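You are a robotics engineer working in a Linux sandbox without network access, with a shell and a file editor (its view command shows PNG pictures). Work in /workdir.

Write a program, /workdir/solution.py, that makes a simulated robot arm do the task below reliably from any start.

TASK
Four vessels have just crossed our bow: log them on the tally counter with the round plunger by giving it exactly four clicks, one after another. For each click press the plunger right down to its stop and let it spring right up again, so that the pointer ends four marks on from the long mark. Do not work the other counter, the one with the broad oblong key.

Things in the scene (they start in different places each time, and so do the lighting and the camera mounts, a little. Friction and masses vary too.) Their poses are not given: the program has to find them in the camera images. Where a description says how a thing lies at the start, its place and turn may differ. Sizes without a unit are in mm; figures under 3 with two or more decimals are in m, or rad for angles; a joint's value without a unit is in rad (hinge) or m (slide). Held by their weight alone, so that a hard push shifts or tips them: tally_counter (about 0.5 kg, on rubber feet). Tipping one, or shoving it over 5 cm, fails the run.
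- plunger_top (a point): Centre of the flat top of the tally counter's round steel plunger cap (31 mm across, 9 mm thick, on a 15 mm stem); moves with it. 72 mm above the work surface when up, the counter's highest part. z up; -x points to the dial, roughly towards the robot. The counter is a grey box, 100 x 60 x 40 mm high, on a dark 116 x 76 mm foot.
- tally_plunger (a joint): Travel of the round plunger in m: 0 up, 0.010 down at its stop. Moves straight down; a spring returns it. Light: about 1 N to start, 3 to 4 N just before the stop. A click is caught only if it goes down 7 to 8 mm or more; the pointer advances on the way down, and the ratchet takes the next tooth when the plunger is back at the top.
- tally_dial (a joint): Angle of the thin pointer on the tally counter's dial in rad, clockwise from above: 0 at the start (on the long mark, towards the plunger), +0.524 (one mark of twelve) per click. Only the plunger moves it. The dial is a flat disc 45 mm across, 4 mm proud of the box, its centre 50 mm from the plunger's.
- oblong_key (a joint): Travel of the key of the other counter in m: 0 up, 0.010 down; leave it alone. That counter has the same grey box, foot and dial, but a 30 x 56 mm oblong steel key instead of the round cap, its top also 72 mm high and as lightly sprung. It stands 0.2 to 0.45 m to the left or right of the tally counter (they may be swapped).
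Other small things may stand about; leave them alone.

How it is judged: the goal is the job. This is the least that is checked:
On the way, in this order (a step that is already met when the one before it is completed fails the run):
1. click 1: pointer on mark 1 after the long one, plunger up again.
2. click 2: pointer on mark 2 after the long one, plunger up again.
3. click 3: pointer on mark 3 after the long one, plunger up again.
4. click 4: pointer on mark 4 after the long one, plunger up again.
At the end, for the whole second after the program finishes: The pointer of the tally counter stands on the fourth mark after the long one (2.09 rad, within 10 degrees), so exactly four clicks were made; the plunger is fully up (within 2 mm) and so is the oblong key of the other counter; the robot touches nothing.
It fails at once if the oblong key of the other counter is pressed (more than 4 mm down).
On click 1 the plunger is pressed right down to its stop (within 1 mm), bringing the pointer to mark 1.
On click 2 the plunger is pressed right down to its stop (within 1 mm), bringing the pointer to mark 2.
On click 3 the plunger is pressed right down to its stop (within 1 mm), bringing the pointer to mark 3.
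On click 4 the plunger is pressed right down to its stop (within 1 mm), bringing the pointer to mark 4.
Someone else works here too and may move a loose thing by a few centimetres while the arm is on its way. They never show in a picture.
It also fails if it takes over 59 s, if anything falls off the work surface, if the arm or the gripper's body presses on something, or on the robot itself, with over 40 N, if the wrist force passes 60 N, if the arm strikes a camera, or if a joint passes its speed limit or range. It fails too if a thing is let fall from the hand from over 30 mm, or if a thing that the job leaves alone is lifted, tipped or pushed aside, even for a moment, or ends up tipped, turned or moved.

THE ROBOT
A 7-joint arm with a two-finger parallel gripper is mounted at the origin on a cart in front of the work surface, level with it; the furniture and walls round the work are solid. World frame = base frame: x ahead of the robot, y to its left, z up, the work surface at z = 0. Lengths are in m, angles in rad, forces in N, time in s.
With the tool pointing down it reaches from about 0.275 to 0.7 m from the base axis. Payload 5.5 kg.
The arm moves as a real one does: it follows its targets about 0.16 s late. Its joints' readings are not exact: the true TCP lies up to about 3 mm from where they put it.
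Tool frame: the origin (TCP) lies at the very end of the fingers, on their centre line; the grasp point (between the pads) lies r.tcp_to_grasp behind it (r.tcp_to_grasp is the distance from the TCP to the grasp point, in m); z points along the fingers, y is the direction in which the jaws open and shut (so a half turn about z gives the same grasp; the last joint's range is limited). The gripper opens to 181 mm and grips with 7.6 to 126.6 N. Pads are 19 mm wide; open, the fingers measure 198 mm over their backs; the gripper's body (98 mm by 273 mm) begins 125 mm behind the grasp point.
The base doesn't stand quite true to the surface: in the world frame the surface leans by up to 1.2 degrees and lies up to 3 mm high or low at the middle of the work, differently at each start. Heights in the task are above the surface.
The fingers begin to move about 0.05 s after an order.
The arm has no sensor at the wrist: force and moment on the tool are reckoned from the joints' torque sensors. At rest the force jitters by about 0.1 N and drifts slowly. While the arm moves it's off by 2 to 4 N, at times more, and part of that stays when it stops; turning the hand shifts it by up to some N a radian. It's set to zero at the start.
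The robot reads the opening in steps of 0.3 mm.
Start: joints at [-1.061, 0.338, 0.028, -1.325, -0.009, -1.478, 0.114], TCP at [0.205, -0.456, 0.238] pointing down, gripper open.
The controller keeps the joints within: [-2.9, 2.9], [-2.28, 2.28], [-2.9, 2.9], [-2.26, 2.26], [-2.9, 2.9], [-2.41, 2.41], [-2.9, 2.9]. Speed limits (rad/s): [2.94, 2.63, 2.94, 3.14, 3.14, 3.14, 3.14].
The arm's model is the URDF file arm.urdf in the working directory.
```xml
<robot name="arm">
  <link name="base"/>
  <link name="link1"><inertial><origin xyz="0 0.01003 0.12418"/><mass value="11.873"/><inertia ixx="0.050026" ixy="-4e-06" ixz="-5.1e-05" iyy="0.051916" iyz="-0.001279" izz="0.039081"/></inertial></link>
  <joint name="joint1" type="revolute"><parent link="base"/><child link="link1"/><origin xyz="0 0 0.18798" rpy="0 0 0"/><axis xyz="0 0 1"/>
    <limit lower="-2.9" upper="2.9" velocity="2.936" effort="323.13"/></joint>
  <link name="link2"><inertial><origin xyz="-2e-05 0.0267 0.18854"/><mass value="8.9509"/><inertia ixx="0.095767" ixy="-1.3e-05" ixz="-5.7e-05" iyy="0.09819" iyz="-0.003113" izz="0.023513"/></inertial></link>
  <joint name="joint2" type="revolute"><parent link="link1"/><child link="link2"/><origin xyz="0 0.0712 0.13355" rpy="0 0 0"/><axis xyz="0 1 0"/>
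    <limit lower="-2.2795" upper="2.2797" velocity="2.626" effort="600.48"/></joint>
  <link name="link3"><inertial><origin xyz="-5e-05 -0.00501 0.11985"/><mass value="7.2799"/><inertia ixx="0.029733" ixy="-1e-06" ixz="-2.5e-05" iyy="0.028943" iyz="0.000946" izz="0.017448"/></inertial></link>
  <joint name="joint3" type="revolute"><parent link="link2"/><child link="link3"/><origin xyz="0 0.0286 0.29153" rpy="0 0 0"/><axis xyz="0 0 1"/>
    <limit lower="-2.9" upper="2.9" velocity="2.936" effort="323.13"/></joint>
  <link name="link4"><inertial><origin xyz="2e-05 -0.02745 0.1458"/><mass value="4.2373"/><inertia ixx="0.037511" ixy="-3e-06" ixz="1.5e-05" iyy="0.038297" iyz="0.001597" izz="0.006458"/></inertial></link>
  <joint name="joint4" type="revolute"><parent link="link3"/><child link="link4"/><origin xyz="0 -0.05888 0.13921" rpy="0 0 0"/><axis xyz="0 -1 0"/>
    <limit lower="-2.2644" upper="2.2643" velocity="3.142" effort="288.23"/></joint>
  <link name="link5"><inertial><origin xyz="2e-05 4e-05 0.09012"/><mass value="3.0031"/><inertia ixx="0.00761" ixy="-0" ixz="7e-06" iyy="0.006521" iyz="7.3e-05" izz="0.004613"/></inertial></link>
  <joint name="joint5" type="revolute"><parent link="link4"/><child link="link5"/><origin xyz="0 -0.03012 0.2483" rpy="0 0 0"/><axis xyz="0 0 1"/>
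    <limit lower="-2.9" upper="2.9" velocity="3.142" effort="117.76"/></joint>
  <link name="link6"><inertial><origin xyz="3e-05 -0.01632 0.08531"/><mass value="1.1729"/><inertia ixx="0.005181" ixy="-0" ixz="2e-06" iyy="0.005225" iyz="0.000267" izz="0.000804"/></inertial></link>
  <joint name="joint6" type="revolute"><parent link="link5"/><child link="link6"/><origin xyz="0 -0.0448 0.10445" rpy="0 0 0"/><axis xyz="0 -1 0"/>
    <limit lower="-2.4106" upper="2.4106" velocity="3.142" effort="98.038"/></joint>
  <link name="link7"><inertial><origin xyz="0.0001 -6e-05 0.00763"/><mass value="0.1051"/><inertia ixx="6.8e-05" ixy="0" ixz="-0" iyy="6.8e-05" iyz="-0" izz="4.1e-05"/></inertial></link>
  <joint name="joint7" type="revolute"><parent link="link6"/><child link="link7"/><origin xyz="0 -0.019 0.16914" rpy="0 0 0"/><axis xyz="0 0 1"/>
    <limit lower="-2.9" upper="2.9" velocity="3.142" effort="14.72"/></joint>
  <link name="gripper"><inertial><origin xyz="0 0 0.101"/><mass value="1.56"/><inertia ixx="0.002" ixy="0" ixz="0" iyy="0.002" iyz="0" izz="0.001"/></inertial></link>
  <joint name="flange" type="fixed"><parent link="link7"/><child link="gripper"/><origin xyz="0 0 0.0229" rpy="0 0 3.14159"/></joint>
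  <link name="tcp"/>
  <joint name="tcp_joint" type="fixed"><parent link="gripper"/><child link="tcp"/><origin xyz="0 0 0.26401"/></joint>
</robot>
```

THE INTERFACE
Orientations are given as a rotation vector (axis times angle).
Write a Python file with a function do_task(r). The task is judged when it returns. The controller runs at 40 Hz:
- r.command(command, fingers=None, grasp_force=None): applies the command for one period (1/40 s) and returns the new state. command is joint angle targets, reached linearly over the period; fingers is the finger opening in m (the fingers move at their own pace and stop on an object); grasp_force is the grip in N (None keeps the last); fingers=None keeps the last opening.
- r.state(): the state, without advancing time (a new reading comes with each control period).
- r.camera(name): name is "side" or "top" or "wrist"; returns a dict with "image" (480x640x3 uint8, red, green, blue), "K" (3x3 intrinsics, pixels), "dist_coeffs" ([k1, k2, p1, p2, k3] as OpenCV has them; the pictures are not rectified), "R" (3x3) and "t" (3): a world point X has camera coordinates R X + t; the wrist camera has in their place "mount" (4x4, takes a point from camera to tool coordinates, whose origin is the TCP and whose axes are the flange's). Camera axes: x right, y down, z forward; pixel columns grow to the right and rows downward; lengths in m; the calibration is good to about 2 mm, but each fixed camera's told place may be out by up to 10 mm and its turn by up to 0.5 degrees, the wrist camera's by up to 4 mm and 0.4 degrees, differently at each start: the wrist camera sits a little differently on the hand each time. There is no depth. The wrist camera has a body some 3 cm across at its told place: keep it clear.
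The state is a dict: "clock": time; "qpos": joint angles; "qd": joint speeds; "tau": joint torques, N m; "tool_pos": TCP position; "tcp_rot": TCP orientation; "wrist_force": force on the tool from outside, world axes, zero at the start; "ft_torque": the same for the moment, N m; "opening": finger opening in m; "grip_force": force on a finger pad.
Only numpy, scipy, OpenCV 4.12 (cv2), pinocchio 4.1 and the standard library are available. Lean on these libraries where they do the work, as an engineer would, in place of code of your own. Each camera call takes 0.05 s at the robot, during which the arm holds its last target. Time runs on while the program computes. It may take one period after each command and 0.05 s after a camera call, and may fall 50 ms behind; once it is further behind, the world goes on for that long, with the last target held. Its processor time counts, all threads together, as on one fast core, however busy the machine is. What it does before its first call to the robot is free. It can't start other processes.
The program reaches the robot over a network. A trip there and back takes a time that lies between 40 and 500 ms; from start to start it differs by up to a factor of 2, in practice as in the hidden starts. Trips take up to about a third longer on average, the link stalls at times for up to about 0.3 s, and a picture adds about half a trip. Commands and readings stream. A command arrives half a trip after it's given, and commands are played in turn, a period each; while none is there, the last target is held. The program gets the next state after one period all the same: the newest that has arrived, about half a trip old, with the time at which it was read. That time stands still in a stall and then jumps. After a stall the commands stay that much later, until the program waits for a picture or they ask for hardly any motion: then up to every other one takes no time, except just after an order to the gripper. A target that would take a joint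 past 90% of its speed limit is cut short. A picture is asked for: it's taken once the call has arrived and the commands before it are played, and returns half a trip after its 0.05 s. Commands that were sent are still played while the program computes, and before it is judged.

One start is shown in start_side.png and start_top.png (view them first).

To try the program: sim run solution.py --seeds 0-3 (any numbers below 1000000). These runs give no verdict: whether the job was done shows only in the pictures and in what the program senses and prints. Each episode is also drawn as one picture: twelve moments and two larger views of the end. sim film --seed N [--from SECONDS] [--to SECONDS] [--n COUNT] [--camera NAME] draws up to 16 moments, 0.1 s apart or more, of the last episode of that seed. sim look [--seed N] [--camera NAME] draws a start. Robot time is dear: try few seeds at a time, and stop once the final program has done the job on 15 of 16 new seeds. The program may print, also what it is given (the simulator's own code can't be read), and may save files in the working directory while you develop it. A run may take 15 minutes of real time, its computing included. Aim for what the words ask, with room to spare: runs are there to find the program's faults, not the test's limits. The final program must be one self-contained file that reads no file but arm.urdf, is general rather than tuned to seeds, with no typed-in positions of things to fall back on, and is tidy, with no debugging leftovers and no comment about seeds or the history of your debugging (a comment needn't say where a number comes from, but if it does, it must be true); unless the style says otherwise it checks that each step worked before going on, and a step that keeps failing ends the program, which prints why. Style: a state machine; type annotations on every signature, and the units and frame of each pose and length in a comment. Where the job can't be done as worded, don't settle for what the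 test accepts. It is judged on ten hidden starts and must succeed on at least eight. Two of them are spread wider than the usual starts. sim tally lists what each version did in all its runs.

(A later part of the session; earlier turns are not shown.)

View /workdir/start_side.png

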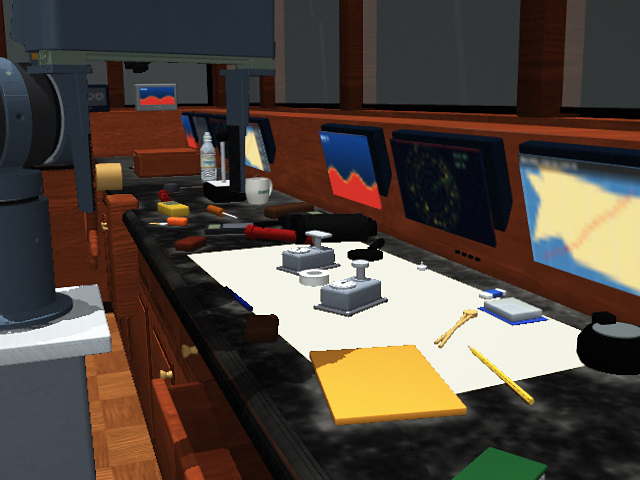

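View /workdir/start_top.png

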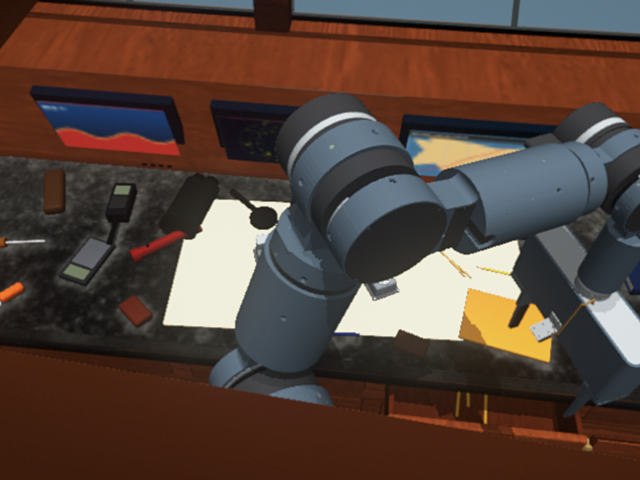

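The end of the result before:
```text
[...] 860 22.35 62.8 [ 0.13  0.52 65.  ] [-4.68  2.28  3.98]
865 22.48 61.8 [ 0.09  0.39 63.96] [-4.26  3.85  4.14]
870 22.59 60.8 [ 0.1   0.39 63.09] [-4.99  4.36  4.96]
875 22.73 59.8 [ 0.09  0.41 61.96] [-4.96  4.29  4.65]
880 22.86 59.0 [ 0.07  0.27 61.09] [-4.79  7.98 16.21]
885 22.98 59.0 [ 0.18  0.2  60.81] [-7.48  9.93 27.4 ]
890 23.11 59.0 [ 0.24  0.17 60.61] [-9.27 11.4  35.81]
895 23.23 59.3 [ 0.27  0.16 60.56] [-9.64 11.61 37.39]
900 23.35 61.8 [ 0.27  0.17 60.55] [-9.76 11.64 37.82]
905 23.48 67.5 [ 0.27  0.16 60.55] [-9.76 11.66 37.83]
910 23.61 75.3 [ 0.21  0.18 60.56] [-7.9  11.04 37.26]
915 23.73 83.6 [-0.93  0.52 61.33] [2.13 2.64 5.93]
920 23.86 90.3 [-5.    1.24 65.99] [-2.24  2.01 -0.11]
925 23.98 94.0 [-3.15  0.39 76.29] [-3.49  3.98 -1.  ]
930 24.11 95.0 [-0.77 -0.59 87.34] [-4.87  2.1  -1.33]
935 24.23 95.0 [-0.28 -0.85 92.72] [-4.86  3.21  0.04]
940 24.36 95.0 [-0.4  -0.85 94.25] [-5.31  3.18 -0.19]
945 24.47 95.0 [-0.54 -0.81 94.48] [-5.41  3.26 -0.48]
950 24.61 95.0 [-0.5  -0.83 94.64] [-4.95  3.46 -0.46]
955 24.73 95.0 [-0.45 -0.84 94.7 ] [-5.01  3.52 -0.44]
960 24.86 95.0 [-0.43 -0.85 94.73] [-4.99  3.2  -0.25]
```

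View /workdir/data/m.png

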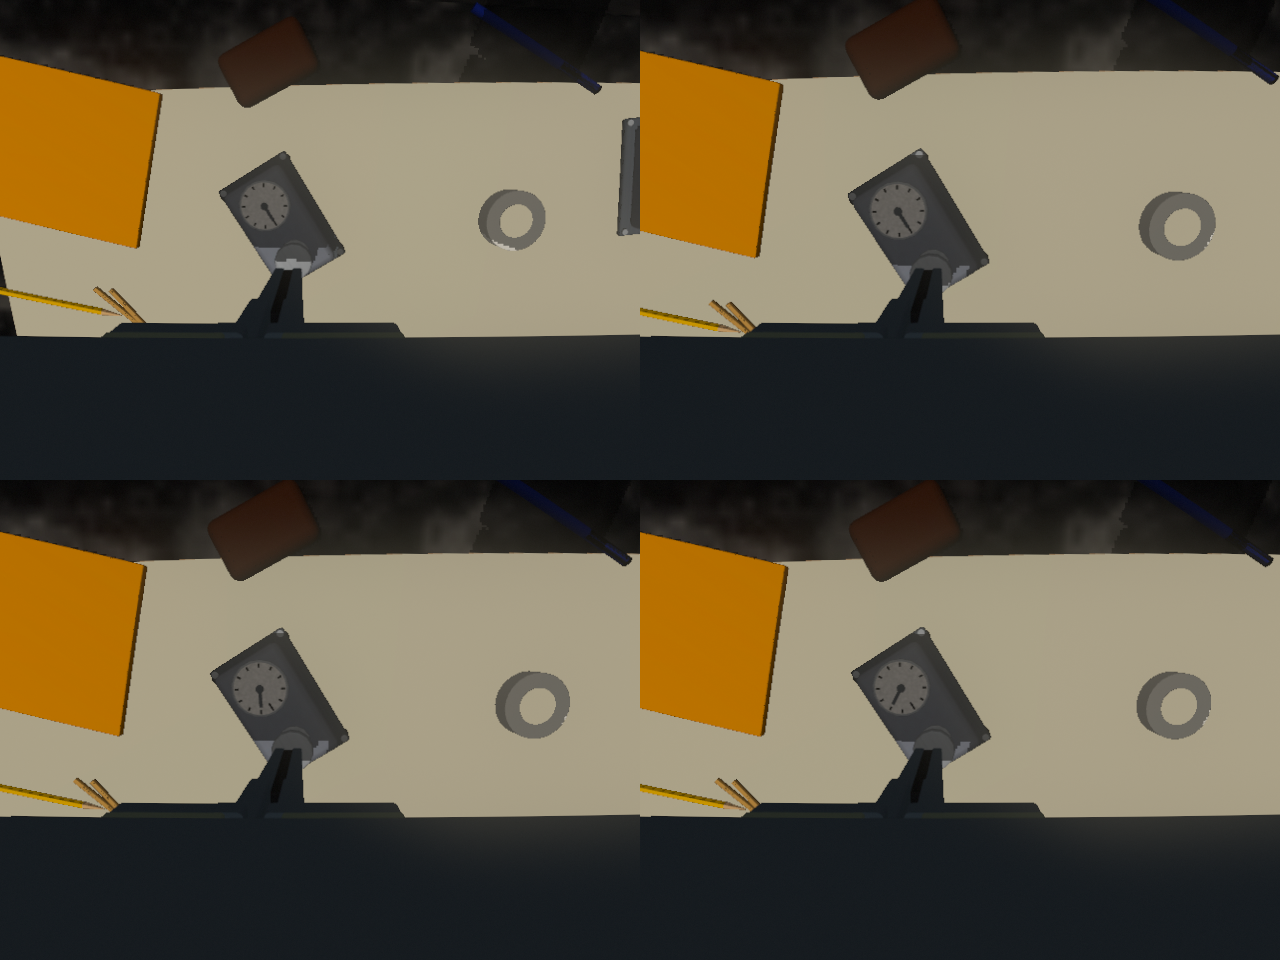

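```bash
cd /workdir; cat > solution.py <<'E'
"""Give the tally counter with the round plunger exactly four clicks.

The wrist camera finds the counters by their dials and tells the round cap from the oblong key.
The shut fingers press the cap until its stop is felt, and the pointer is read after each click.

Units are m, rad, N and s. Frames:
  world    the robot's base frame, z up
  tool     origin at the TCP, z along the fingers; the camera sits on its +x side
  counter  origin at the centre of the dial's face, +x towards the plunger, z up
A yaw is the angle of a frame's x axis about world z, anticlockwise from above.
"""
from __future__ import annotations

from dataclasses import dataclass
from enum import Enum, auto
from typing import Any, Callable

import cv2
import numpy as np
import pinocchio as pin
from scipy import ndimage, optimize

Array = np.ndarray

CLICKS = 4

# The counters (m, counter frame, unless said otherwise).
DIAL_HEIGHT = 0.044                     # dial's face above the work surface
DIAL_RADIUS = 0.0216                    # white face of the dial, inside its rim
TICK_RING = (0.0170, 0.0195)            # radii between which every mark shows
POINTER_RING = (0.0055, 0.0130)         # radii between which only the pointer shows
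CAP_CENTRE = np.array([0.050, 0.0, 0.028])      # top of the cap or the key, when up
CAP_RADIUS = 0.0155
KEY_SIZE = (0.030, 0.056)
FOOT_CENTRE = np.array([0.025, 0.0, -0.042])
FOOT_SIZE = (0.116, 0.076)
TRAVEL = 0.010                          # plunger's stroke
MARKS = 12
MARK_ANGLE = 2 * np.pi / MARKS          # rad

# Vision.
MIN_RIM_SCORE = 0.45                    # scores run from 0 (no match) to 1
MIN_TICK_SCORE = 0.40
MIN_CAP_SCORE = 0.35
MIN_CAP_MARGIN = 0.12                   # by which the cap must fit better than the key
MAX_HEIGHT_ERROR = 0.012                # m, world z: lean and height of the surface, joint errors
SEARCH_RADIUS = 0.10                    # m, round the dial's last known place

# Motion (m, world frame, unless said otherwise).
PERIOD = 1 / 40                         # s
SURVEY_POINTS = ((0.46, -0.05, 0.31), (0.38, -0.22, 0.28), (0.38, 0.16, 0.28),
                 (0.56, 0.12, 0.26), (0.56, -0.20, 0.26))    # TCP places that cover the reach
INSPECT_OFFSETS = ((0.0, -0.045, -0.060), (0.0, 0.055, -0.075),
                   (0.020, -0.065, -0.090))     # tool frame: from the cap's top to the TCP
FINGER_GAP = 0.002                      # opening at which the two fingertips act as one
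MAX_HAND_TURN = 2.6                     # rad from the arm's bearing; keeps joint 7 in range
MOVE_SPEED = 0.25                       # m/s, mean
MOVE_ACCELERATION = 0.6                 # m/s^2, peak
TURN_SPEED = 1.15                       # rad/s, mean
LIFT_GAP = 0.025                        # TCP above the cap's top when moving sideways
AIM_TOLERANCE = 0.005                   # TCP from the cap's axis before a press
MOVED_DISTANCE = 0.012                  # a larger jump means that the counter was moved

# Pressing (m along world z, unless said otherwise).
HOVER_GAP_SEEN, HOVER_GAP_FELT = 0.013, 0.007   # TCP above the cap before / after its stop is felt
STOP_GAP_SEEN, STOP_GAP_FELT = 0.0075, 0.0003   # TCP above the stop where the creep starts, likewise
MAX_OVERTRAVEL = 0.009                  # below the expected stop; the box is 22 mm below it
CREEP_LEAD = 0.0011                     # target below the measured TCP; bounds the force on a slow link
CREEP_SPEED, CRAWL_SPEED = 0.004, 0.0005        # m/s within / beyond that lead
STOP_FORCE = 10.0                       # N; the spring gives 4 N at most
STOP_DWELL = 0.12                       # s for which that force must last

MAX_TRIES = 3                           # per step and click
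TIME_LIMIT = 56.0                       # s


def wrap(angle: float, period: float = 2 * np.pi) -> float:
    """The angle (rad) brought to within half a period of zero."""
    return (angle + period / 2) % period - period / 2


def yaw_matrix(yaw: float) -> Array:
    """Rotation by yaw (rad) about z."""
    return pin.rpy.rpyToMatrix(0.0, 0.0, yaw)


def hand_down(yaw: float) -> Array:
    """Orientation (world from tool) with the fingers pointing down, at this yaw (rad)."""
    return pin.rpy.rpyToMatrix(np.pi, 0.0, yaw)


def directions(angles: Array) -> Array:
    """Level unit vectors, shape (..., 3), at these angles (rad) from the x axis."""
    return np.stack([np.cos(angles), np.sin(angles), np.zeros_like(angles)], axis=-1)


# ---------------------------------------------------------------------------------------- vision

@dataclass
class View:
    """A wrist picture and where it was taken from."""
    image: Array        # float32, red, green, blue
    K: Array
    dist: Array
    pose: Array         # 4x4, world from camera, m

    @property
    def eye(self) -> Array:
        """The camera's place (m, world)."""
        return self.pose[:3, 3]

    def slide(self, point: Array, z: float) -> Array:
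        """The point (m, world) moved along its line of sight to the world height z (m)."""
        return self.eye + (point - self.eye) * (z - self.eye[2]) / (point[2] - self.eye[2])

    def sample_grey(self, points: Array) -> Array:
        """Brightness at a grid of points, shape (rows, columns, 3) (m, world)."""
        local = (points.reshape(-1, 3) - self.eye) @ self.pose[:3, :3]
        pixels = cv2.projectPoints(local, np.zeros(3), np.zeros(3), self.K, self.dist)[0]
        pixels = pixels.reshape(*points.shape[:2], 2).astype(np.float32)
        return cv2.remap(self.image, pixels, None, cv2.INTER_CUBIC,
                         borderMode=cv2.BORDER_REPLICATE).mean(axis=2).clip(0.0)

    def plan(self, centre: Array, half_size: tuple[float, float], pitch: float) -> Plan:
        """The level patch round centre (m, world), half_size (m) along x and y, pitch m a pixel."""
        corner = centre - (*half_size, 0.0)
        to_ray = self.pose[:3, :3].T @ np.column_stack([(pitch, 0, 0), (0, pitch, 0), corner - self.eye])
        size = tuple(int(2 * half / pitch) + 1 for half in half_size)
        maps = cv2.initUndistortRectifyMap(self.K, self.dist, np.linalg.inv(to_ray), np.eye(3),
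                                           size, cv2.CV_32FC1)
        patch = cv2.remap(self.image, *maps, cv2.INTER_LINEAR, borderMode=cv2.BORDER_REPLICATE)
        return Plan(cv2.GaussianBlur(log_brightness(patch), (0, 0), 1.0), corner, pitch)


@dataclass
class Plan:
    """A picture redrawn on a level plane: columns along world x, rows along world y."""
    image: Array        # logarithm of the brightness, three colours
    corner: Array       # m, world: the place of pixel (0, 0)
    pitch: float        # m per pixel


@dataclass
class Dial:
    """A dial as measured in one picture."""
    centre: Array               # m, world: centre of the face
    tick_phase: float           # rad, world: direction of one of the marks
    tick_score: float
    pointer: float | None       # rad, world: direction of the pointer, if it shows clearly


@dataclass
class Counter:
    """A counter's pose."""
    dial: Array                 # m, world: origin of the counter frame
    yaw: float                  # rad, world

    @property
    def cap(self) -> Array:
        """Centre of the cap's top when up (m, world)."""
        return self.dial + yaw_matrix(self.yaw) @ CAP_CENTRE


def log_brightness(image: Array) -> Array:
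    """On this scale an edge is about as strong in shadow as in light."""
    return np.log(image + np.float32(12.0))


def slopes(image: Array) -> tuple[Array, Array]:
    """Change per pixel along the columns and along the rows."""
    return (cv2.Sobel(image, cv2.CV_32F, 1, 0, scale=1 / 8),
            cv2.Sobel(image, cv2.CV_32F, 0, 1, scale=1 / 8))


def bright_discs(plan: Plan, limit: int = 8) -> list[Array]:
    """Centres (m, world) of bright discs of the dial's size, best first."""
    gx, gy = slopes(cv2.cvtColor(plan.image, cv2.COLOR_RGB2GRAY))
    strength = np.sqrt(gx * gx + gy * gy + 0.03 ** 2)
    radius = DIAL_RADIUS / plan.pitch                                   # pixels
    reach = int(radius) + 4
    dy, dx = np.mgrid[-reach:reach + 1, -reach:reach + 1]
    distance = np.hypot(dx, dy) + 1e-9
    ring = np.exp(-0.5 * ((distance - radius - 0.5) / 0.7) ** 2)
    inward = -ring / ring.sum() / distance
    score = cv2.filter2D(gx / strength, -1, inward * dx) + cv2.filter2D(gy / strength, -1, inward * dy)
    peaks = (score == cv2.dilate(score, np.ones((reach, reach), np.uint8))) & (score > MIN_RIM_SCORE)
    rows, columns = np.nonzero(peaks)
    best = np.argsort(-score[rows, columns])[:limit]
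    return [plan.corner + plan.pitch * np.array([columns[i], rows[i], 0.0]) for i in best]


def fit_rim(view: View, centre: Array) -> Array:
    """Refine a dial's centre (m, world); the size at which its face appears gives its height."""
    rays = directions(np.linspace(0, 2 * np.pi, 90, endpoint=False))
    design = np.column_stack([rays[:, :2], np.ones(len(rays))])
    for span in (0.0025, 0.0015):                                       # m either side of the rim
        offsets = np.arange(-span, span, 0.0001)
        grey = view.sample_grey(centre + rays[:, None] * (DIAL_RADIUS + offsets)[:, None])
        edge = offsets[ndimage.gaussian_filter1d(grey, 3, axis=1, order=1, mode="nearest").argmin(axis=1)]
        dx, dy, growth = 1e-3 * optimize.least_squares(
            lambda mm: design @ mm - 1e3 * edge, np.zeros(3), jac=lambda mm: design.copy(),
            loss="cauchy", f_scale=0.3).x
        z = view.eye[2] - (view.eye[2] - centre[2]) * DIAL_RADIUS / (DIAL_RADIUS + growth)
        z = np.clip(z, DIAL_HEIGHT - MAX_HEIGHT_ERROR, DIAL_HEIGHT + MAX_HEIGHT_ERROR)
        centre = view.slide(centre + (dx, dy, 0.0), z)
    return centre


def dark_spokes(view: View, centre: Array, ring: tuple[float, float], width: int) -> Array:
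    """Darkness of radial lines narrower than width degrees, per degree (rows) and radius (columns).

    centre is in m, world; ring gives the inner and outer radius in m. A shadow's edge is a step,
    not a line, and so leaves little trace.
    """
    rays = directions(np.radians(np.arange(360.0)))
    polar = log_brightness(view.sample_grey(centre + rays[:, None] * np.linspace(*ring, 8)[:, None]))
    return ndimage.black_tophat(polar, size=(width, 1), mode="wrap")


def measure_dial(view: View, guess: Array) -> Dial:
    """Measure the disc near guess (m, world) as a dial."""
    centre = fit_rim(view, guess)
    ticks = dark_spokes(view, centre, TICK_RING, 17).mean(axis=1)
    ticks = np.minimum(ticks, np.percentile(ticks, 90))                 # no one mark may dominate
    harmonic = ticks @ np.exp(1j * MARKS * np.radians(np.arange(360.0)))
    tick_score = abs(harmonic) / (ticks.sum() + 360 * 0.005)

    spokes = np.percentile(dark_spokes(view, centre, POINTER_RING, 41), 25, axis=1)
    spokes = ndimage.gaussian_filter1d(spokes, 2, mode="wrap")
    peak = int(spokes.argmax())                                         # degrees
    rival = np.roll(spokes, -peak)[20:-20].max()
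    pointer = float(np.radians(peak)) if spokes[peak] > max(1.6 * rival, 0.08) else None
    return Dial(centre, float(np.angle(harmonic)) / MARKS, float(tick_score), pointer)


def find_dials(view: View, centre: Array, half_size: tuple[float, float]) -> list[Dial]:
    """The dials in the level patch round centre (m, world), half_size (m) along x and y."""
    dials = [measure_dial(view, disc) for disc in bright_discs(view.plan(centre, half_size, 0.001))]
    return [dial for dial in dials if dial.tick_score > MIN_TICK_SCORE]


def circle_outline(radius: float) -> tuple[Array, Array]:
    """Points (m, about the centre) of a level circle, and the angles (rad) of its normals."""
    normals = np.linspace(0, 2 * np.pi, 64, endpoint=False)
    return radius * directions(normals), normals


def rectangle_outline(size: tuple[float, float]) -> tuple[Array, Array]:
    """Points (m, about the centre) of a level rectangle, and the angles (rad) of its normals."""
    points, normals = [], []
    for side in range(4):
        across, along = size[side % 2], size[1 - side % 2]
        for s in np.linspace(-0.42, 0.42, 16):
            points.append(yaw_matrix(side * np.pi / 2) @ (across / 2, s * along, 0.0))
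            normals.append(side * np.pi / 2)
    return np.array(points), np.array(normals)


def edge_field(plan: Plan) -> Array:
    """Per pixel exp(2i * angle of the edge's normal), shrunk towards 0 where there is no edge."""
    gx, gy = slopes(plan.image)
    gradient = gx + 1j * gy
    return (gradient ** 2).mean(axis=2) / ((gx * gx + gy * gy).mean(axis=2) + 0.012 ** 2)


def outline_scores(view: View, dial: Array, yaws: Array, centre: Array,
                   outlines: list[tuple[Array, Array]]) -> Array:
    """How well each outline (rows) lies on the picture's edges for each counter yaw (columns).

    dial is in m, world; yaws in rad, world; centre, of the outlines, in m, counter frame.
    """
    plan = view.plan(dial + (0.0, 0.0, centre[2]), (0.10, 0.10), 0.001)
    field = edge_field(plan)
    shifts = np.mgrid[-2:3, -2:3].reshape(2, -1).T                      # pixels
    scores = np.zeros((len(outlines), len(yaws)))
    for i, (points, normals) in enumerate(outlines):
        for j, yaw in enumerate(yaws):
            world = dial + (centre + points) @ yaw_matrix(yaw).T
            pixels = np.rint((world - plan.corner)[:, :2] / plan.pitch).astype(int) + shifts[:, None]
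            agreement = field[pixels[..., 1], pixels[..., 0]] * np.exp(-2j * (normals + yaw))
            scores[i, j] = agreement.real.mean(axis=1).max()
    return scores


def identify(view: View, dial: Dial) -> tuple[Counter, float, float]:
    """The pose of the counter that carries this dial, its score as a round cap and as an oblong key."""
    yaws = dial.tick_phase + MARK_ANGLE * np.arange(MARKS)
    cap, key = outline_scores(view, dial.centre, yaws, CAP_CENTRE,
                              [circle_outline(CAP_RADIUS), rectangle_outline(KEY_SIZE)])
    foot, = outline_scores(view, dial.centre, yaws, FOOT_CENTRE, [rectangle_outline(FOOT_SIZE)])
    best = int(np.argmax(np.maximum(cap, key) + foot))
    return Counter(dial.centre, wrap(yaws[best])), float(cap[best]), float(key[best])


def find_tally_counter(view: View, centre: Array, half_size: tuple[float, float]) -> Counter | None:
    """The counter with the round cap in the patch round centre (m, world), half_size (m) along x, y."""
    best, best_margin = None, MIN_CAP_MARGIN
    for dial in find_dials(view, centre, half_size):
        counter, cap, key = identify(view, dial)
        if cap > MIN_CAP_SCORE and cap - key > best_margin:
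            best, best_margin = counter, cap - key
    return best


def track_counter(view: View, last: Counter) -> tuple[Counter, int] | None:
    """The counter's new pose and the mark its pointer is on; None if it was moved or can't be read."""
    for dial in find_dials(view, last.dial, (0.045, 0.045)):
        centre = view.slide(dial.centre, last.dial[2])
        if np.linalg.norm(centre - last.dial) > MOVED_DISTANCE or dial.pointer is None:
            continue
        yaw = last.yaw + wrap(dial.tick_phase - last.yaw, MARK_ANGLE)
        turn = yaw - dial.pointer                                       # rad, clockwise from above
        if abs(wrap(turn, MARK_ANGLE)) < MARK_ANGLE / 3:
            return Counter(centre, yaw), round(turn / MARK_ANGLE) % MARKS
    return None


# ------------------------------------------------------------------------------------------- arm

class Arm:
    """Straight-line motion of the TCP with the fingers shut and pointing down."""

    FREE_JOINTS = [0, 1, 3, 4, 5, 6]    # joint 3 stays as it starts, which keeps the elbow up

    def __init__(self, robot: Any) -> None:
        self.model = pin.buildModelFromUrdf("arm.urdf")
        self.data = self.model.createData()
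        self.tcp_frame = self.model.getFrameId("tcp")
        self.robot = robot
        self.state = robot.state()
        self.joints = np.array(self.state["qpos"])                      # rad, the last target
        start = self.tool_pose(self.joints)
        self.target = start.translation.copy()                          # m, world, of the TCP
        self.yaw = float(np.arctan2(start.rotation[1, 0], start.rotation[0, 0]))    # rad, world

    @property
    def clock(self) -> float:
        """Time (s) of the newest reading."""
        return float(self.state["clock"])

    @property
    def position(self) -> Array:
        """Measured TCP (m, world)."""
        return np.array(self.state["tool_pos"])

    @property
    def upward_force(self) -> float:
        """Force on the tool along world z (N), with the sensor's offset still in it."""
        return float(self.state["wrist_force"][2])

    def tool_pose(self, joints: Array) -> pin.SE3:
        """World from tool (m) at these joint angles (rad)."""
        pin.framesForwardKinematics(self.model, self.data, joints)
        return self.data.oMf[self.tcp_frame].copy()

    def solve(self, point: Array, yaw: float) -> Array:
        """Joint angles (rad), near the last ones, for the TCP at point (m, world) and yaw (rad)."""
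        joints, rotation = self.joints.copy(), hand_down(yaw)
        for _ in range(20):
            pose = self.tool_pose(joints)
            error = np.r_[point - pose.translation, pin.log3(rotation @ pose.rotation.T)]
            if np.abs(error).max() < 1e-6:
                if np.all(np.abs(joints) < self.model.upperPositionLimit - 0.02):
                    return joints
                break
            jacobian = pin.computeFrameJacobian(self.model, self.data, joints, self.tcp_frame,
                                                pin.LOCAL_WORLD_ALIGNED)
            joints[self.FREE_JOINTS] += np.linalg.lstsq(jacobian[:, self.FREE_JOINTS], error, rcond=None)[0]
        raise StepFailed(f"the point {np.round(point, 3)} is out of reach")

    def step(self, point: Array, yaw: float) -> None:
        """Command the TCP to point (m, world) and yaw (rad, world) for one period."""
        self.joints = self.solve(point, yaw)
        self.target, self.yaw = point, yaw
        self.state = self.robot.command(self.joints, fingers=FINGER_GAP)

    def hold(self, duration: float) -> None:
        """Keep the target for duration (s)."""
        for _ in range(round(duration / PERIOD)):
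            self.step(self.target, self.yaw)

    def move(self, point: Array, yaw: float | None = None, min_duration: float = 0.4) -> None:
        """Move the TCP smoothly to point (m, world) and yaw (rad, world), in min_duration (s) or more."""
        start, start_yaw = self.target, self.yaw
        shift, turn = point - start, 0.0 if yaw is None else yaw - start_yaw
        length = float(np.linalg.norm(shift))
        duration = max(min_duration, length / MOVE_SPEED, abs(turn) / TURN_SPEED,
                       np.sqrt(5.77 * length / MOVE_ACCELERATION))
        for u in np.linspace(0, 1, int(duration / PERIOD) + 2)[1:]:
            share = u ** 3 * (10 - 15 * u + 6 * u * u)                  # minimum jerk
            self.step(start + share * shift, start_yaw + share * turn)

    def move_to_height(self, z: float, min_duration: float = 0.4) -> None:
        """Move the TCP straight up or down to the world height z (m), in min_duration (s) or more."""
        self.move(np.r_[self.target[:2], z], min_duration=min_duration)

    def creep_to_stop(self, free_force: float, lowest: float) -> float | None:
        """Creep down until the force is STOP_FORCE above free_force (N).

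        Returns the TCP's height there (m, world), or None if the target gets down to lowest (m, world).
        """
        loaded_since = None                                             # s
        while self.target[2] > lowest and self.clock < TIME_LIMIT:
            if self.upward_force - free_force > STOP_FORCE:
                loaded_since = self.clock if loaded_since is None else loaded_since
                if self.clock - loaded_since >= STOP_DWELL:
                    return float(self.position[2])
                speed = 0.0
            else:
                loaded_since = None
                speed = CREEP_SPEED if self.position[2] - self.target[2] < CREEP_LEAD else CRAWL_SPEED
            self.step(self.target - (0.0, 0.0, speed * PERIOD), self.yaw)
        return None

    def look(self) -> View:
        """Let the arm come to rest and take a wrist picture."""
        for _ in range(MAX_TRIES):
            self.hold(0.55)
            shot = self.robot.camera("wrist")
            self.hold(PERIOD)
            if np.linalg.norm(self.position - self.target) < 0.002 and np.abs(self.state["qd"]).max() < 0.02:
                pose = self.tool_pose(np.array(self.state["qpos"])).homogeneous @ shot["mount"]
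                return View(shot["image"].astype(np.float32), np.array(shot["K"]),
                            np.array(shot["dist_coeffs"]), pose)
        raise StepFailed("the arm does not come to rest at its target")


# --------------------------------------------------------------------------------- state machine

class StepFailed(Exception):
    """A step kept failing; the message says why."""


class State(Enum):
    SURVEY = auto()     # find the tally counter from high up
    INSPECT = auto()    # make sure of its cap and pose from close by
    ALIGN = auto()      # bring the fingertips just above the cap
    READ = auto()       # read the pointer and check the aim
    PRESS = auto()      # press the plunger down to its stop
    RELEASE = auto()    # let it spring right up
    DONE = auto()


class TallyJob:
    """Each handler carries out one state, checks the result and returns the next state."""

    def __init__(self, robot: Any) -> None:
        self.arm = Arm(robot)
        self.counter: Counter | None = None
        self.stop_height: float | None = None   # m, world: TCP with the plunger on its stop, once felt
        self.clicks = 0                         # confirmed on the dial
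        self.pressed = False                    # a press has been made since the dial was last read
        self.stop_felt = False                  # ... and it reached the stop
        self.tries: dict[State, int] = {}       # since the last confirmed click

    def run(self) -> None:
        handlers: dict[State, Callable[[], State]] = {
            State.SURVEY: self.survey, State.INSPECT: self.inspect, State.ALIGN: self.align,
            State.READ: self.read, State.PRESS: self.press, State.RELEASE: self.release}
        state = State.SURVEY
        try:
            while state is not State.DONE:
                if self.arm.clock > TIME_LIMIT:
                    raise StepFailed("out of time")
                state = handlers[state]()
            print(f"Done: {self.clicks} clicks, each felt at the stop and read on the dial.")
        except StepFailed as failure:
            print(f"Stopped in {state.name} after {self.clicks} confirmed clicks: {failure}.")
        self.withdraw()

    def attempt(self, state: State, limit: int, why: str) -> int:
        """Count a try at this state and return its index; past the limit, give up for this reason."""
        index = self.tries.get(state, 0)
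        if index >= limit:
            raise StepFailed(why)
        self.tries[state] = index + 1
        return index

    def cap_height(self) -> float:
        """TCP height (m, world) at which the fingertips just touch the raised cap."""
        return float(self.counter.cap[2]) if self.stop_height is None else self.stop_height + TRAVEL

    def rise_clear(self) -> None:
        """Get high enough above the cap to move sideways."""
        if self.counter is not None and self.arm.target[2] < self.cap_height() + LIFT_GAP - 0.001:
            self.arm.move_to_height(self.cap_height() + LIFT_GAP)

    def survey(self) -> State:
        index = self.attempt(State.SURVEY, len(SURVEY_POINTS), "no counter with a round plunger in sight")
        self.rise_clear()
        self.arm.move(np.array(SURVEY_POINTS[index]), yaw=0.0)
        view = self.arm.look()
        counter = find_tally_counter(view, np.r_[self.arm.target[:2] + (0.04, 0.0), DIAL_HEIGHT], (0.26, 0.46))
        if counter is None:
            return State.SURVEY
        self.counter = Counter(view.slide(counter.dial, DIAL_HEIGHT), counter.yaw)
        return State.INSPECT

    def inspect(self) -> State:
        index = self.attempt(State.INSPECT, 2 * MAX_TRIES, "the counter can't be made out from close by")
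        # With the camera on the dial's side of the fingers, the dial stays in view above the cap.
        cap = self.counter.cap
        bearing = float(np.arctan2(cap[1], cap[0]))
        facing = self.counter.yaw + np.pi
        turn = self.arm.yaw - bearing
        turn = np.clip(turn + wrap(facing - self.arm.yaw), -MAX_HAND_TURN, MAX_HAND_TURN)
        yaw = bearing + float(turn)
        self.rise_clear()
        self.arm.move(cap + hand_down(yaw) @ INSPECT_OFFSETS[index % len(INSPECT_OFFSETS)], yaw)
        counter = find_tally_counter(self.arm.look(), self.counter.dial, (SEARCH_RADIUS, SEARCH_RADIUS))
        if counter is None:
            return State.SURVEY if index == MAX_TRIES - 1 else State.INSPECT
        if np.linalg.norm((counter.cap - cap)[:2]) > MOVED_DISTANCE:
            self.stop_height = None
        self.counter = counter
        return State.ALIGN

    def align(self) -> State:
        self.attempt(State.ALIGN, 2 * MAX_TRIES, "the fingertips can't be brought above the cap")
        # The last leg is downwards, so that the joints' friction is taken up before the press.
        gap = HOVER_GAP_SEEN if self.stop_height is None else HOVER_GAP_FELT
        self.rise_clear()
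        self.arm.move(np.r_[self.counter.cap[:2], self.cap_height() + gap], min_duration=0.6)
        return State.READ

    def read(self) -> State:
        reading = track_counter(self.arm.look(), self.counter)
        if reading is None:
            return State.INSPECT
        counter, mark = reading
        if self.pressed and mark == self.clicks + 1:
            if not self.stop_felt:
                raise StepFailed("the pointer advanced although the plunger's stop was not felt")
            self.clicks = mark
            self.tries.clear()
        elif mark != self.clicks:
            print(f"The pointer seems to be on mark {mark}; looking again.")
            return State.INSPECT
        elif self.pressed:
            print("The pointer did not advance; pressing again.")
            self.pressed, self.stop_height = False, None
            return State.INSPECT
        self.counter, self.pressed = counter, False
        if self.clicks == CLICKS:
            return State.DONE
        off_axis = np.linalg.norm((counter.cap - self.arm.position)[:2])    # m
        return State.PRESS if off_axis < AIM_TOLERANCE else State.ALIGN

    def press(self) -> State:
        self.attempt(State.PRESS, MAX_TRIES, "pressing does not advance the pointer")
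        free_force = self.arm.upward_force
        expected_stop = self.cap_height() - TRAVEL                          # m, world
        gap = STOP_GAP_SEEN if self.stop_height is None else STOP_GAP_FELT
        self.arm.move_to_height(expected_stop + gap, min_duration=0.9)
        stop_height = self.arm.creep_to_stop(free_force, expected_stop - MAX_OVERTRAVEL)
        self.pressed, self.stop_felt = True, stop_height is not None
        if self.stop_felt:
            self.stop_height = stop_height
        return State.RELEASE

    def release(self) -> State:
        # READ follows ALIGN and only accepts a picture once the TCP is measured clear above the cap.
        self.rise_clear()
        return State.ALIGN

    def withdraw(self) -> None:
        """Leave the fingers well above the counter."""
        self.arm.move_to_height(self.arm.target[2] + 0.04)
        self.arm.hold(0.3)


def do_task(r: Any) -> None:
    TallyJob(r).run()
E
cat > dev/off1.py <<'E'
import sys,pickle,time; sys.path.insert(0,'/workdir')
from solution import *
np.set_printoptions(precision=4, suppress=True, linewidth=150)
M=pin.buildModelFromUrdf('arm.urdf'); D=M.createData()
def view(c):
    pin.framesForwardKinematics(M,D,np.array(c['state']['qpos']))
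    return View(c['image'].astype(np.float32),c['K'],c['dist_coeffs'],D.oMf[M.getFrameId('tcp')].homogeneous@c['mount'])
if __name__=='__main__':
  for f in ('p1','p2'):
    for i,c in enumerate(pickle.load(open(f'data/{f}.pkl','rb'))[1]):
        v=view(c); t=time.process_time()
        for d in bright_discs(v.plan(np.array([.5,-.05,.044]),(.26,.46),.001)):
            d=measure_dial(v,d); k,cap,key=identify(v,d)
            print(f,i,d.centre,'tick %.2f'%d.tick_score,'yaw %.1f'%np.degrees(k.yaw),'ptr',d.pointer and round(np.degrees(wrap(k.yaw-d.pointer))),'cap %.2f key %.2f'%(cap,key),k.cap)
        print('   t',round(time.process_time()-t,2))
E
python3 dev/off1.py
```

```text
p1 0 [0.4331 0.1231 0.0414] tick 0.71 yaw 8.1 ptr 158 cap 0.25 key 0.83 [0.4827 0.1301 0.0694]
p1 0 [ 0.4962 -0.2614  0.0378] tick 0.77 yaw 33.1 ptr 2 cap 0.86 key 0.21 [ 0.5381 -0.2341  0.0658]
p1 0 [0.3491 0.225  0.0362] tick 0.04 yaw 86.7 ptr None cap 0.43 key 0.43 [0.352  0.2749 0.0642]
   t 0.12
p1 1 [ 0.5402 -0.231   0.0498] tick 0.01 yaw -152.6 ptr None cap 0.09 key 0.12 [ 0.4958 -0.2539  0.0778]
p1 1 [ 0.5133 -0.0269  0.032 ] tick 0.04 yaw -173.3 ptr None cap 0.16 key 0.20 [ 0.4636 -0.0327  0.06  ]
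   t 0.08
p1 2 [ 0.5441 -0.2371  0.0393] tick 0.01 yaw -148.0 ptr 147 cap 0.27 key 0.28 [ 0.5017 -0.2636  0.0673]
p1 2 [ 0.495  -0.2012  0.0431] tick 0.01 yaw -26.8 ptr None cap 0.49 key 0.25 [ 0.5397 -0.2237  0.0711]
p1 2 [ 0.513  -0.0274  0.032 ] tick 0.10 yaw -129.1 ptr None cap 0.25 key -0.05 [ 0.4815 -0.0662  0.06  ]
   t 0.1
p1 3 [ 0.4922 -0.2658  0.0327] tick 0.79 yaw 32.8 ptr 0 cap 0.82 key 0.54 [ 0.5342 -0.2387  0.0607]
p1 3 [ 0.6896 -0.337   0.0462] tick 0.04 yaw 98.0 ptr None cap 0.08 key 0.13 [ 0.6826 -0.2875  0.0742]
p1 3 [ 0.3927 -0.2684  0.0511] tick 0.07 yaw 114.3 ptr None cap 0.23 key 0.09 [ 0.3721 -0.2228  0.0791]
   t 0.1
p1 4 [ 0.492  -0.2659  0.032 ] tick 0.78 yaw 32.6 ptr 0 cap 0.93 key 0.53 [ 0.5341 -0.2389  0.06  ]
p1 4 [ 0.6872 -0.3158  0.0517] tick 0.18 yaw 64.7 ptr None cap 0.32 key 0.12 [ 0.7086 -0.2706  0.0797]
p1 4 [ 0.4675 -0.3023  0.0459] tick 0.00 yaw 178.4 ptr None cap 0.22 key -0.03 [ 0.4175 -0.301   0.0739]
p1 4 [ 0.429  -0.3033  0.0451] tick 0.02 yaw 0.9 ptr None cap 0.21 key -0.04 [ 0.479  -0.3025  0.0731]
   t 0.11
p1 5 [ 0.5011 -0.2588  0.0381] tick 0.72 yaw 32.9 ptr -3 cap 0.08 key 0.08 [ 0.5431 -0.2316  0.0661]
   t 0.06
p1 6 [ 0.5027 -0.2622  0.032 ] tick 0.79 yaw 32.7 ptr 0 cap 0.74 key 0.29 [ 0.5448 -0.2352  0.06  ]
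p1 6 [ 0.5471 -0.2306  0.0524] tick 0.02 yaw -155.8 ptr None cap 0.21 key 0.05 [ 0.5015 -0.2512  0.0804]
   t 0.08
p2 0 [ 0.5011 -0.2669  0.032 ] tick 0.78 yaw 32.9 ptr 1 cap 0.29 key 0.21 [ 0.5431 -0.2398  0.06  ]
p2 0 [ 0.6141 -0.5007  0.0348] tick 0.03 yaw 95.3 ptr None cap 0.29 key 0.10 [ 0.6094 -0.451   0.0628]
   t 0.09
p2 1 [ 0.5011 -0.2666  0.032 ] tick 0.79 yaw 33.0 ptr 1 cap 0.36 key 0.19 [ 0.5431 -0.2394  0.06  ]
p2 1 [ 0.5676 -0.2084  0.0417] tick 0.02 yaw -78.2 ptr None cap 0.26 key 0.05 [ 0.5779 -0.2573  0.0697]
   t 0.09
p2 2 [ 0.5001 -0.2661  0.032 ] tick 0.79 yaw 33.2 ptr 29 cap 0.36 key 0.16 [ 0.5419 -0.2387  0.06  ]
p2 2 [ 0.5743 -0.2079  0.0336] tick 0.01 yaw -143.8 ptr None cap -0.04 key 0.31 [ 0.5339 -0.2374  0.0616]
   t 0.08
p2 3 [ 0.5    -0.2661  0.032 ] tick 0.79 yaw 33.2 ptr 29 cap 0.36 key 0.16 [ 0.5419 -0.2387  0.06  ]
p2 3 [ 0.5723 -0.2084  0.0323] tick 0.00 yaw -90.6 ptr None cap 0.18 key 0.12 [ 0.5718 -0.2584  0.0603]
   t 0.09
p2 4 [ 0.4991 -0.2656  0.032 ] tick 0.79 yaw 33.5 ptr 60 cap 0.35 key 0.17 [ 0.5408 -0.2381  0.06  ]
p2 4 [ 0.573  -0.2093  0.0433] tick 0.01 yaw 178.3 ptr None cap 0.21 key -0.03 [ 0.523  -0.2078  0.0713]
p2 4 [ 0.5061 -0.0431  0.032 ] tick 0.02 yaw -159.1 ptr None cap 0.11 key 0.11 [ 0.4594 -0.0609  0.06  ]
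   t 0.1
```

```bash
cd /workdir; cat > dev/off2.py <<'E'
from off1 import *
import solution
solution.MAX_HEIGHT_ERROR=.05
for f,idx in (('p1',[0,3,4,5,6]),('p2',range(5))):
    sh=pickle.load(open(f'data/{f}.pkl','rb'))[1]
    for i in idx:
        v=view(sh[i]); d=[d for d in find_dials(v,np.array([.5,-.26,.044]),(.05,.05))][0]
        c=v.slide(d.centre,.0445); R=DIAL_RADIUS*(v.eye[2]-.0445)/(v.eye[2]-d.centre[2])
        rr=np.arange(.013,.024,.0005)
        on=v.sample_grey(c+directions(d.tick_phase+MARK_ANGLE*np.arange(12))[:,None]*rr[:,None]); off=v.sample_grey(c+directions(d.tick_phase+MARK_ANGLE*(np.arange(12)+.5))[:,None]*rr[:,None])
        w=np.median(1-on/off,axis=0)
        print(f,i,c,'R %.2f'%(R*1e3),'tick r %.2f'%(1e3*(w.clip(.05)-.05)@rr/(w.clip(.05)-.05).sum()),np.round(w,1))
print(np.round(np.median(off,axis=0)))
E
python3 dev/off2.py
```

```text
p1 0 [ 0.4966 -0.2587  0.0445] R 21.30 tick r 18.30 [-0.  -0.   0.   0.   0.   0.   0.1  0.2  0.3  0.4  0.5  0.4  0.4  0.3  0.3  0.2  0.1  0.   0.  -0.  -0.  -0. ]
p1 3 [ 0.494  -0.2636  0.0445] R 20.90 tick r 18.00 [-0.  -0.  -0.  -0.   0.   0.   0.1  0.3  0.5  0.6  0.6  0.5  0.4  0.3  0.2  0.  -0.  -0.  -0.  -0.  -0.  -0. ]
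p1 4 [ 0.4941 -0.2631  0.0445] R 20.75 tick r 18.14 [ 0.  -0.   0.   0.  -0.   0.   0.1  0.3  0.5  0.6  0.6  0.6  0.5  0.4  0.2  0.1  0.  -0.  -0.   0.   0.   0. ]
p1 5 [ 0.5014 -0.2603  0.0445] R 21.22 tick r 18.00 [ 0.   0.   0.   0.   0.   0.   0.1  0.3  0.4  0.4  0.4  0.4  0.3  0.2  0.2  0.1  0.   0.   0.  -0.  -0.  -0. ]
p1 6 [ 0.5011 -0.2634  0.0445] R 20.62 tick r 18.08 [-0.  -0.   0.   0.   0.   0.   0.1  0.3  0.5  0.5  0.6  0.5  0.5  0.3  0.1  0.1  0.  -0.  -0.  -0.   0.   0. ]
p2 0 [ 0.4999 -0.2653  0.0445] R 20.67 tick r 18.09 [-0.  -0.   0.   0.   0.   0.   0.1  0.3  0.5  0.6  0.6  0.6  0.5  0.3  0.2  0.  -0.  -0.   0.   0.  -0.  -0. ]
p2 1 [ 0.4997 -0.2647  0.0445] R 20.60 tick r 18.09 [-0.  -0.   0.   0.   0.   0.   0.1  0.3  0.5  0.6  0.7  0.6  0.6  0.4  0.2  0.  -0.  -0.  -0.   0.   0.   0. ]
p2 2 [ 0.4987 -0.2643  0.0445] R 20.57 tick r 18.09 [-0.  -0.   0.   0.   0.   0.   0.1  0.3  0.5  0.6  0.6  0.6  0.6  0.4  0.1  0.  -0.   0.  -0.   0.  -0.  -0. ]
p2 3 [ 0.4987 -0.2643  0.0445] R 20.60 tick r 18.04 [-0.  -0.   0.   0.   0.   0.   0.1  0.3  0.5  0.6  0.6  0.7  0.6  0.3  0.1  0.  -0.   0.  -0.   0.   0.   0. ]
p2 4 [ 0.4978 -0.2638  0.0445] R 20.58 tick r 18.08 [-0.  -0.   0.   0.   0.   0.   0.1  0.3  0.5  0.6  0.6  0.7  0.6  0.3  0.1  0.  -0.  -0.   0.   0.  -0.   0. ]
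[93. 93. 93. 93. 93. 93. 93. 94. 94. 94. 93. 94. 95. 94. 91. 83. 76. 70. 65. 60. 58. 58.]
```

```bash
cd /workdir; python3 - <<'E'
s=open('solution.py').read()
def rep(a,b):
    global s
    assert s.count(a)==1,a
    s=s.replace(a,b)
rep('''DIAL_RADIUS = 0.0216                    # white face of the dial, inside its rim
''','''DIAL_RADIUS = 0.0210                    # white face of the dial, inside its rounded rim
TICK_RADIUS = 0.0180                    # to the middle of the short marks
''')
a=s.index('def fit_rim'); b=s.index('def dark_spokes')
s=s[:a]+'''def fit_rim(view: View, centre: Array) -> Array:
    """Refine a dial's centre (m, world) within its level plane by fitting a circle to its rim."""
    rays = directions(np.linspace(0, 2 * np.pi, 90, endpoint=False))
    design = np.column_stack([rays[:, :2], np.ones(len(rays))])
    radius = DIAL_RADIUS
    for span in (0.0025, 0.0015):                                       # m either side of the rim
        offsets = np.arange(-span, span, 0.0001)
        grey = view.sample_grey(centre + rays[:, None] * (radius + offsets)[:, None])
        edge = offsets[ndimage.gaussian_filter1d(grey, 3, axis=1, order=1, mode="nearest").argmin(axis=1)]
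        dx, dy, growth = 1e-3 * optimize.least_squares(
            lambda mm: design @ mm - 1e3 * edge, np.zeros(3), loss="cauchy", f_scale=0.3).x
        centre, radius = centre + (dx, dy, 0.0), radius + growth
    return centre


def dial_height(view: View, centre: Array, tick_phase: float) -> float:
    """World height (m) of a dial, from the size at which its ring of marks appears.

    centre is a point (m, world) on the line of sight to the dial's centre; tick_phase is in rad, world.
    """
    radii = TICK_RADIUS + np.linspace(-0.004, 0.004, 33)
    marks = tick_phase + MARK_ANGLE * np.arange(MARKS)
    before, on, after = (
        log_brightness(view.sample_grey(centre + directions(marks + side)[:, None] * radii[:, None]))
        for side in (-MARK_ANGLE / 3, 0.0, MARK_ANGLE / 3))
    darkness = np.median((before + after) / 2 - on, axis=0)
    weights = np.clip(darkness / max(darkness.max(), 1e-6), 0.15, 0.6) - 0.15 + 1e-9
    z = view.eye[2] - (view.eye[2] - centre[2]) * TICK_RADIUS / np.average(radii, weights=weights)
    return float(np.clip(z, DIAL_HEIGHT - MAX_HEIGHT_ERROR, DIAL_HEIGHT + MAX_HEIGHT_ERROR))


'''+s[b:]
rep('''360 * 0.005)
''','''360 * 0.005)
    tick_phase = float(np.angle(harmonic)) / MARKS
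''')
rep('''    return Dial(centre, float(np.angle(harmonic)) / MARKS, float(tick_score), pointer)''',
'''    return Dial(view.slide(centre, dial_height(view, centre, tick_phase)), tick_phase, float(tick_score), pointer)''')
open('solution.py','w').write(s)
E
python3 dev/off1.py | grep -v "tick 0.[01]" | grep tick
cat > dev/rec_tail.py <<'E'


import pickle, zlib
class _Rec:
    def __init__(s,r): s.r=r; s.log=[]; s.shots=[]; s.pend=None; s.job=None
    def state(s): return s.r.state()
    def command(s,q,**k):
        st=s.r.command(q,**k); s.log.append((s.job.arm.target.copy(),st,s.tag))
        if s.pend is not None: s.pend['state']=st; s.pend['tag']=s.tag; s.pend['clicks']=s.job.clicks+s.job.pressed; s.shots.append(s.pend); s.pend=None
        return st
    def camera(s,n): s.pend=dict(s.r.camera(n)); return s.pend
def do_task(r):
    np.set_printoptions(precision=4, suppress=True, linewidth=150)
    rec=_Rec(r); job=rec.job=TallyJob(rec); line=[]
    def wrapit(n):
        f=getattr(job,n)
        def g():
            rec.tag=n; i0=len(rec.log); out=f(); extra=''
            if n in('survey','inspect','read') and job.counter: extra=f' cap {job.counter.cap} yaw {np.degrees(job.counter.yaw):.1f}'
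            if n=='press': extra=f' stop {job.stop_height} cmd {job.arm.target[2]:.4f}'
            if n=='release': extra=' peakFz %.1f'%max(l[1]['wrist_force'][2] for l in rec.log[i0-5:])
            if n!='align': print(f'{job.arm.clock:5.1f} {n}{extra}')
            return out
        setattr(job,n,g)
    for n in('survey','inspect','align','read','press','release'): wrapit(n)
    job.run()
    name='%08x'%zlib.crc32(rec.shots[0]['image'].tobytes()); print('rec',name)
    pickle.dump((rec.log,rec.shots),open(f'/workdir/data/r_{name}.pkl','wb'))
E
cat > dev/rec.sh <<'E'
cat solution.py dev/rec_tail.py > dev/rec.py; sim run dev/rec.py --seeds $1
E
sh dev/rec.sh 2-5
```

```text
p1 0 [0.4326 0.1241 0.0388] tick 0.70 yaw 8.1 ptr 158 cap 0.24 key 0.84 [0.4822 0.1311 0.0668]
p1 0 [ 0.4971 -0.2558  0.052 ] tick 0.77 yaw 33.1 ptr 1 cap 0.77 key 0.25 [ 0.5389 -0.2284  0.08  ]
p1 3 [ 0.494  -0.2636  0.0445] tick 0.79 yaw 32.8 ptr 0 cap 0.77 key 0.52 [ 0.536  -0.2365  0.0725]
p1 4 [ 0.4944 -0.2628  0.0461] tick 0.78 yaw 32.7 ptr 0 cap 0.85 key 0.50 [ 0.5365 -0.2358  0.0741]
p1 5 [ 0.5014 -0.2601  0.0438] tick 0.72 yaw 32.9 ptr -3 cap 0.09 key 0.07 [ 0.5433 -0.2329  0.0718]
p1 6 [ 0.5011 -0.2635  0.0451] tick 0.79 yaw 32.7 ptr 0 cap 0.72 key 0.36 [ 0.5431 -0.2364  0.0731]
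p2 0 [ 0.4998 -0.2651  0.046 ] tick 0.78 yaw 32.9 ptr 1 cap 0.26 key 0.22 [ 0.5417 -0.2379  0.074 ]
p2 1 [ 0.4996 -0.2645  0.0457] tick 0.79 yaw 32.9 ptr 1 cap 0.29 key 0.25 [ 0.5415 -0.2373  0.0737]
p2 2 [ 0.4986 -0.2641  0.0459] tick 0.79 yaw 33.2 ptr 29 cap 0.34 key 0.26 [ 0.5404 -0.2367  0.0739]
p2 3 [ 0.4986 -0.2642  0.045 ] tick 0.80 yaw 33.2 ptr 29 cap 0.34 key 0.24 [ 0.5404 -0.2368  0.073 ]
p2 4 [ 0.4977 -0.2637  0.0455] tick 0.79 yaw 33.4 ptr 60 cap 0.36 key 0.29 [ 0.5394 -0.2362  0.0735]
seed 2: ran (29.17 s, 0.14 s of it while the program computed)
  peaks (forces smoothed over 0.04 s; joint_speed as a share of its limit): {'wrist_N': 21.8, 'joint_speed': 0.62}
  printed:
      3.0 survey cap [0.5892 0.1094 0.072 ] yaw -20.1
      6.4 inspect cap [0.5892 0.1094 0.072 ] yaw -20.1
      8.2 inspect cap [0.5923 0.1128 0.07  ] yaw -20.4
     10.0 read cap [0.5924 0.1123 0.07  ] yaw -20.3
     13.2 press stop 0.0620241778596685 cmd 0.0610
     13.8 release peakFz 19.9
     15.2 read cap [0.5902 0.1116 0.07  ] yaw -20.8
     17.1 press stop 0.06203824369760979 cmd 0.0610
     17.7 release peakFz 21.7
     19.2 read cap [0.5887 0.1115 0.07  ] yaw -21.0
     21.0 press stop 0.062008498265257415 cmd 0.0609
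     21.6 release peakFz 14.0
     23.1 read cap [0.587  0.1111 0.07  ] yaw -21.2
     24.7 press stop 0.06205512435258152 cmd 0.0611
     25.3 release peakFz 16.9
     26.8 read cap [0.5856 0.1103 0.07  ] yaw -21.6
    Done: 4 clicks, each felt at the stop and read on the dial.
    rec b6a2448f
seed 3: ran (28.23 s, 0.14 s of it while the program computed)
  peaks (forces smoothed over 0.04 s; joint_speed as a share of its limit): {'wrist_N': 23.84, 'joint_speed': 0.59}
  printed:
      2.9 survey cap [0.4628 0.1256 0.072 ] yaw -30.0
      6.1 inspect cap [0.4628 0.1256 0.072 ] yaw -30.0
      7.9 inspect cap [0.4607 0.1261 0.0697] yaw -30.2
      9.6 read cap [0.4603 0.1263 0.0697] yaw -30.1
     13.5 press stop 0.057730763265241326 cmd 0.0568
     14.1 release peakFz 20.3
     15.5 read cap [0.4583 0.1257 0.0697] yaw -30.7
     17.0 press stop 0.05774219524301289 cmd 0.0569
     17.6 release peakFz 21.9
     19.0 read cap [0.4559 0.1252 0.0697] yaw -31.2
     20.5 press stop 0.05773218977383813 cmd 0.0569
     21.1 release peakFz 21.3
     22.4 read cap [0.4536 0.1241 0.0697] yaw -32.0
     23.9 press stop 0.057658571507822054 cmd 0.0568
     24.5 release peakFz 20.8
     25.9 read cap [0.4512 0.1233 0.0697] yaw -32.6
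    Done: 4 clicks, each felt at the stop and read on the dial.
    rec eca8f304
seed 4: ran (27.97 s, 0.12 s of it while the program computed)
  peaks (forces smoothed over 0.04 s; joint_speed as a share of its limit): {'wrist_N': 18.88, 'joint_speed': 0.61}
  printed:
      2.9 survey cap [ 0.6051 -0.174   0.072 ] yaw 5.2
      6.4 inspect cap [ 0.6051 -0.174   0.072 ] yaw 5.2
      8.2 inspect cap [ 0.6031 -0.175   0.0704] yaw 5.4
     10.0 read cap [ 0.6027 -0.175   0.0704] yaw 5.4
     12.7 press stop 0.06359793318137905 cmd 0.0626
     13.3 release peakFz 19.8
     14.7 read cap [ 0.5999 -0.1745  0.0704] yaw 5.4
     16.3 press stop 0.06365136137921937 cmd 0.0627
     16.9 release peakFz 17.9
     18.3 read cap [ 0.5986 -0.174   0.0704] yaw 5.5
     19.9 press stop 0.06368507261582643 cmd 0.0626
     20.5 release peakFz 17.2
     21.9 read cap [ 0.5973 -0.1735  0.0704] yaw 5.7
     23.6 press stop 0.06370201660485923 cmd 0.0626
     24.2 release peakFz 16.9
     25.6 read cap [ 0.5959 -0.1733  0.0704] yaw 5.6
    Done: 4 clicks, each felt at the stop and read on the dial.
    rec 68ca534f
seed 5: ran (28.75 s, 0.12 s of it while the program computed)
  peaks (forces smoothed over 0.04 s; joint_speed as a share of its limit): {'wrist_N': 21.31, 'joint_speed': 0.81}
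  printed:
      3.0 survey cap [ 0.549  -0.2903  0.072 ] yaw -21.2
      5.8 inspect cap [ 0.549  -0.2903  0.072 ] yaw -21.2
      7.6 inspect cap [ 0.544  -0.2878  0.065 ] yaw -21.4
      9.4 read cap [ 0.5437 -0.2881  0.065 ] yaw -21.3
     13.2 press stop 0.055076612807205966 cmd 0.0541
     13.8 release peakFz 21.0
     15.2 read cap [ 0.5423 -0.2877  0.065 ] yaw -21.2
     16.9 press stop 0.05514274778266667 cmd 0.0541
     17.5 release peakFz 17.4
     19.0 read cap [ 0.541  -0.2872  0.065 ] yaw -21.1
     20.6 press stop 0.05517181962368241 cmd 0.0542
     21.2 release peakFz 17.5
     22.6 read cap [ 0.5397 -0.2867  0.065 ] yaw -20.9
     24.3 press stop 0.0552069065243544 cmd 0.0541
     24.9 release peakFz 16.4
     26.4 read cap [ 0.5385 -0.2862  0.065 ] yaw -20.7
    Done: 4 clicks, each felt at the stop and read on the dial.
    rec 1181adcc
seed 2 drawn, picture: /workdir/pics/film_7_2.png
seed 3 drawn, picture: /workdir/pics/film_7_3.png
seed 4 drawn, picture: /workdir/pics/film_7_4.png
seed 5 drawn, picture: /workdir/pics/film_7_5.png
4 run
```

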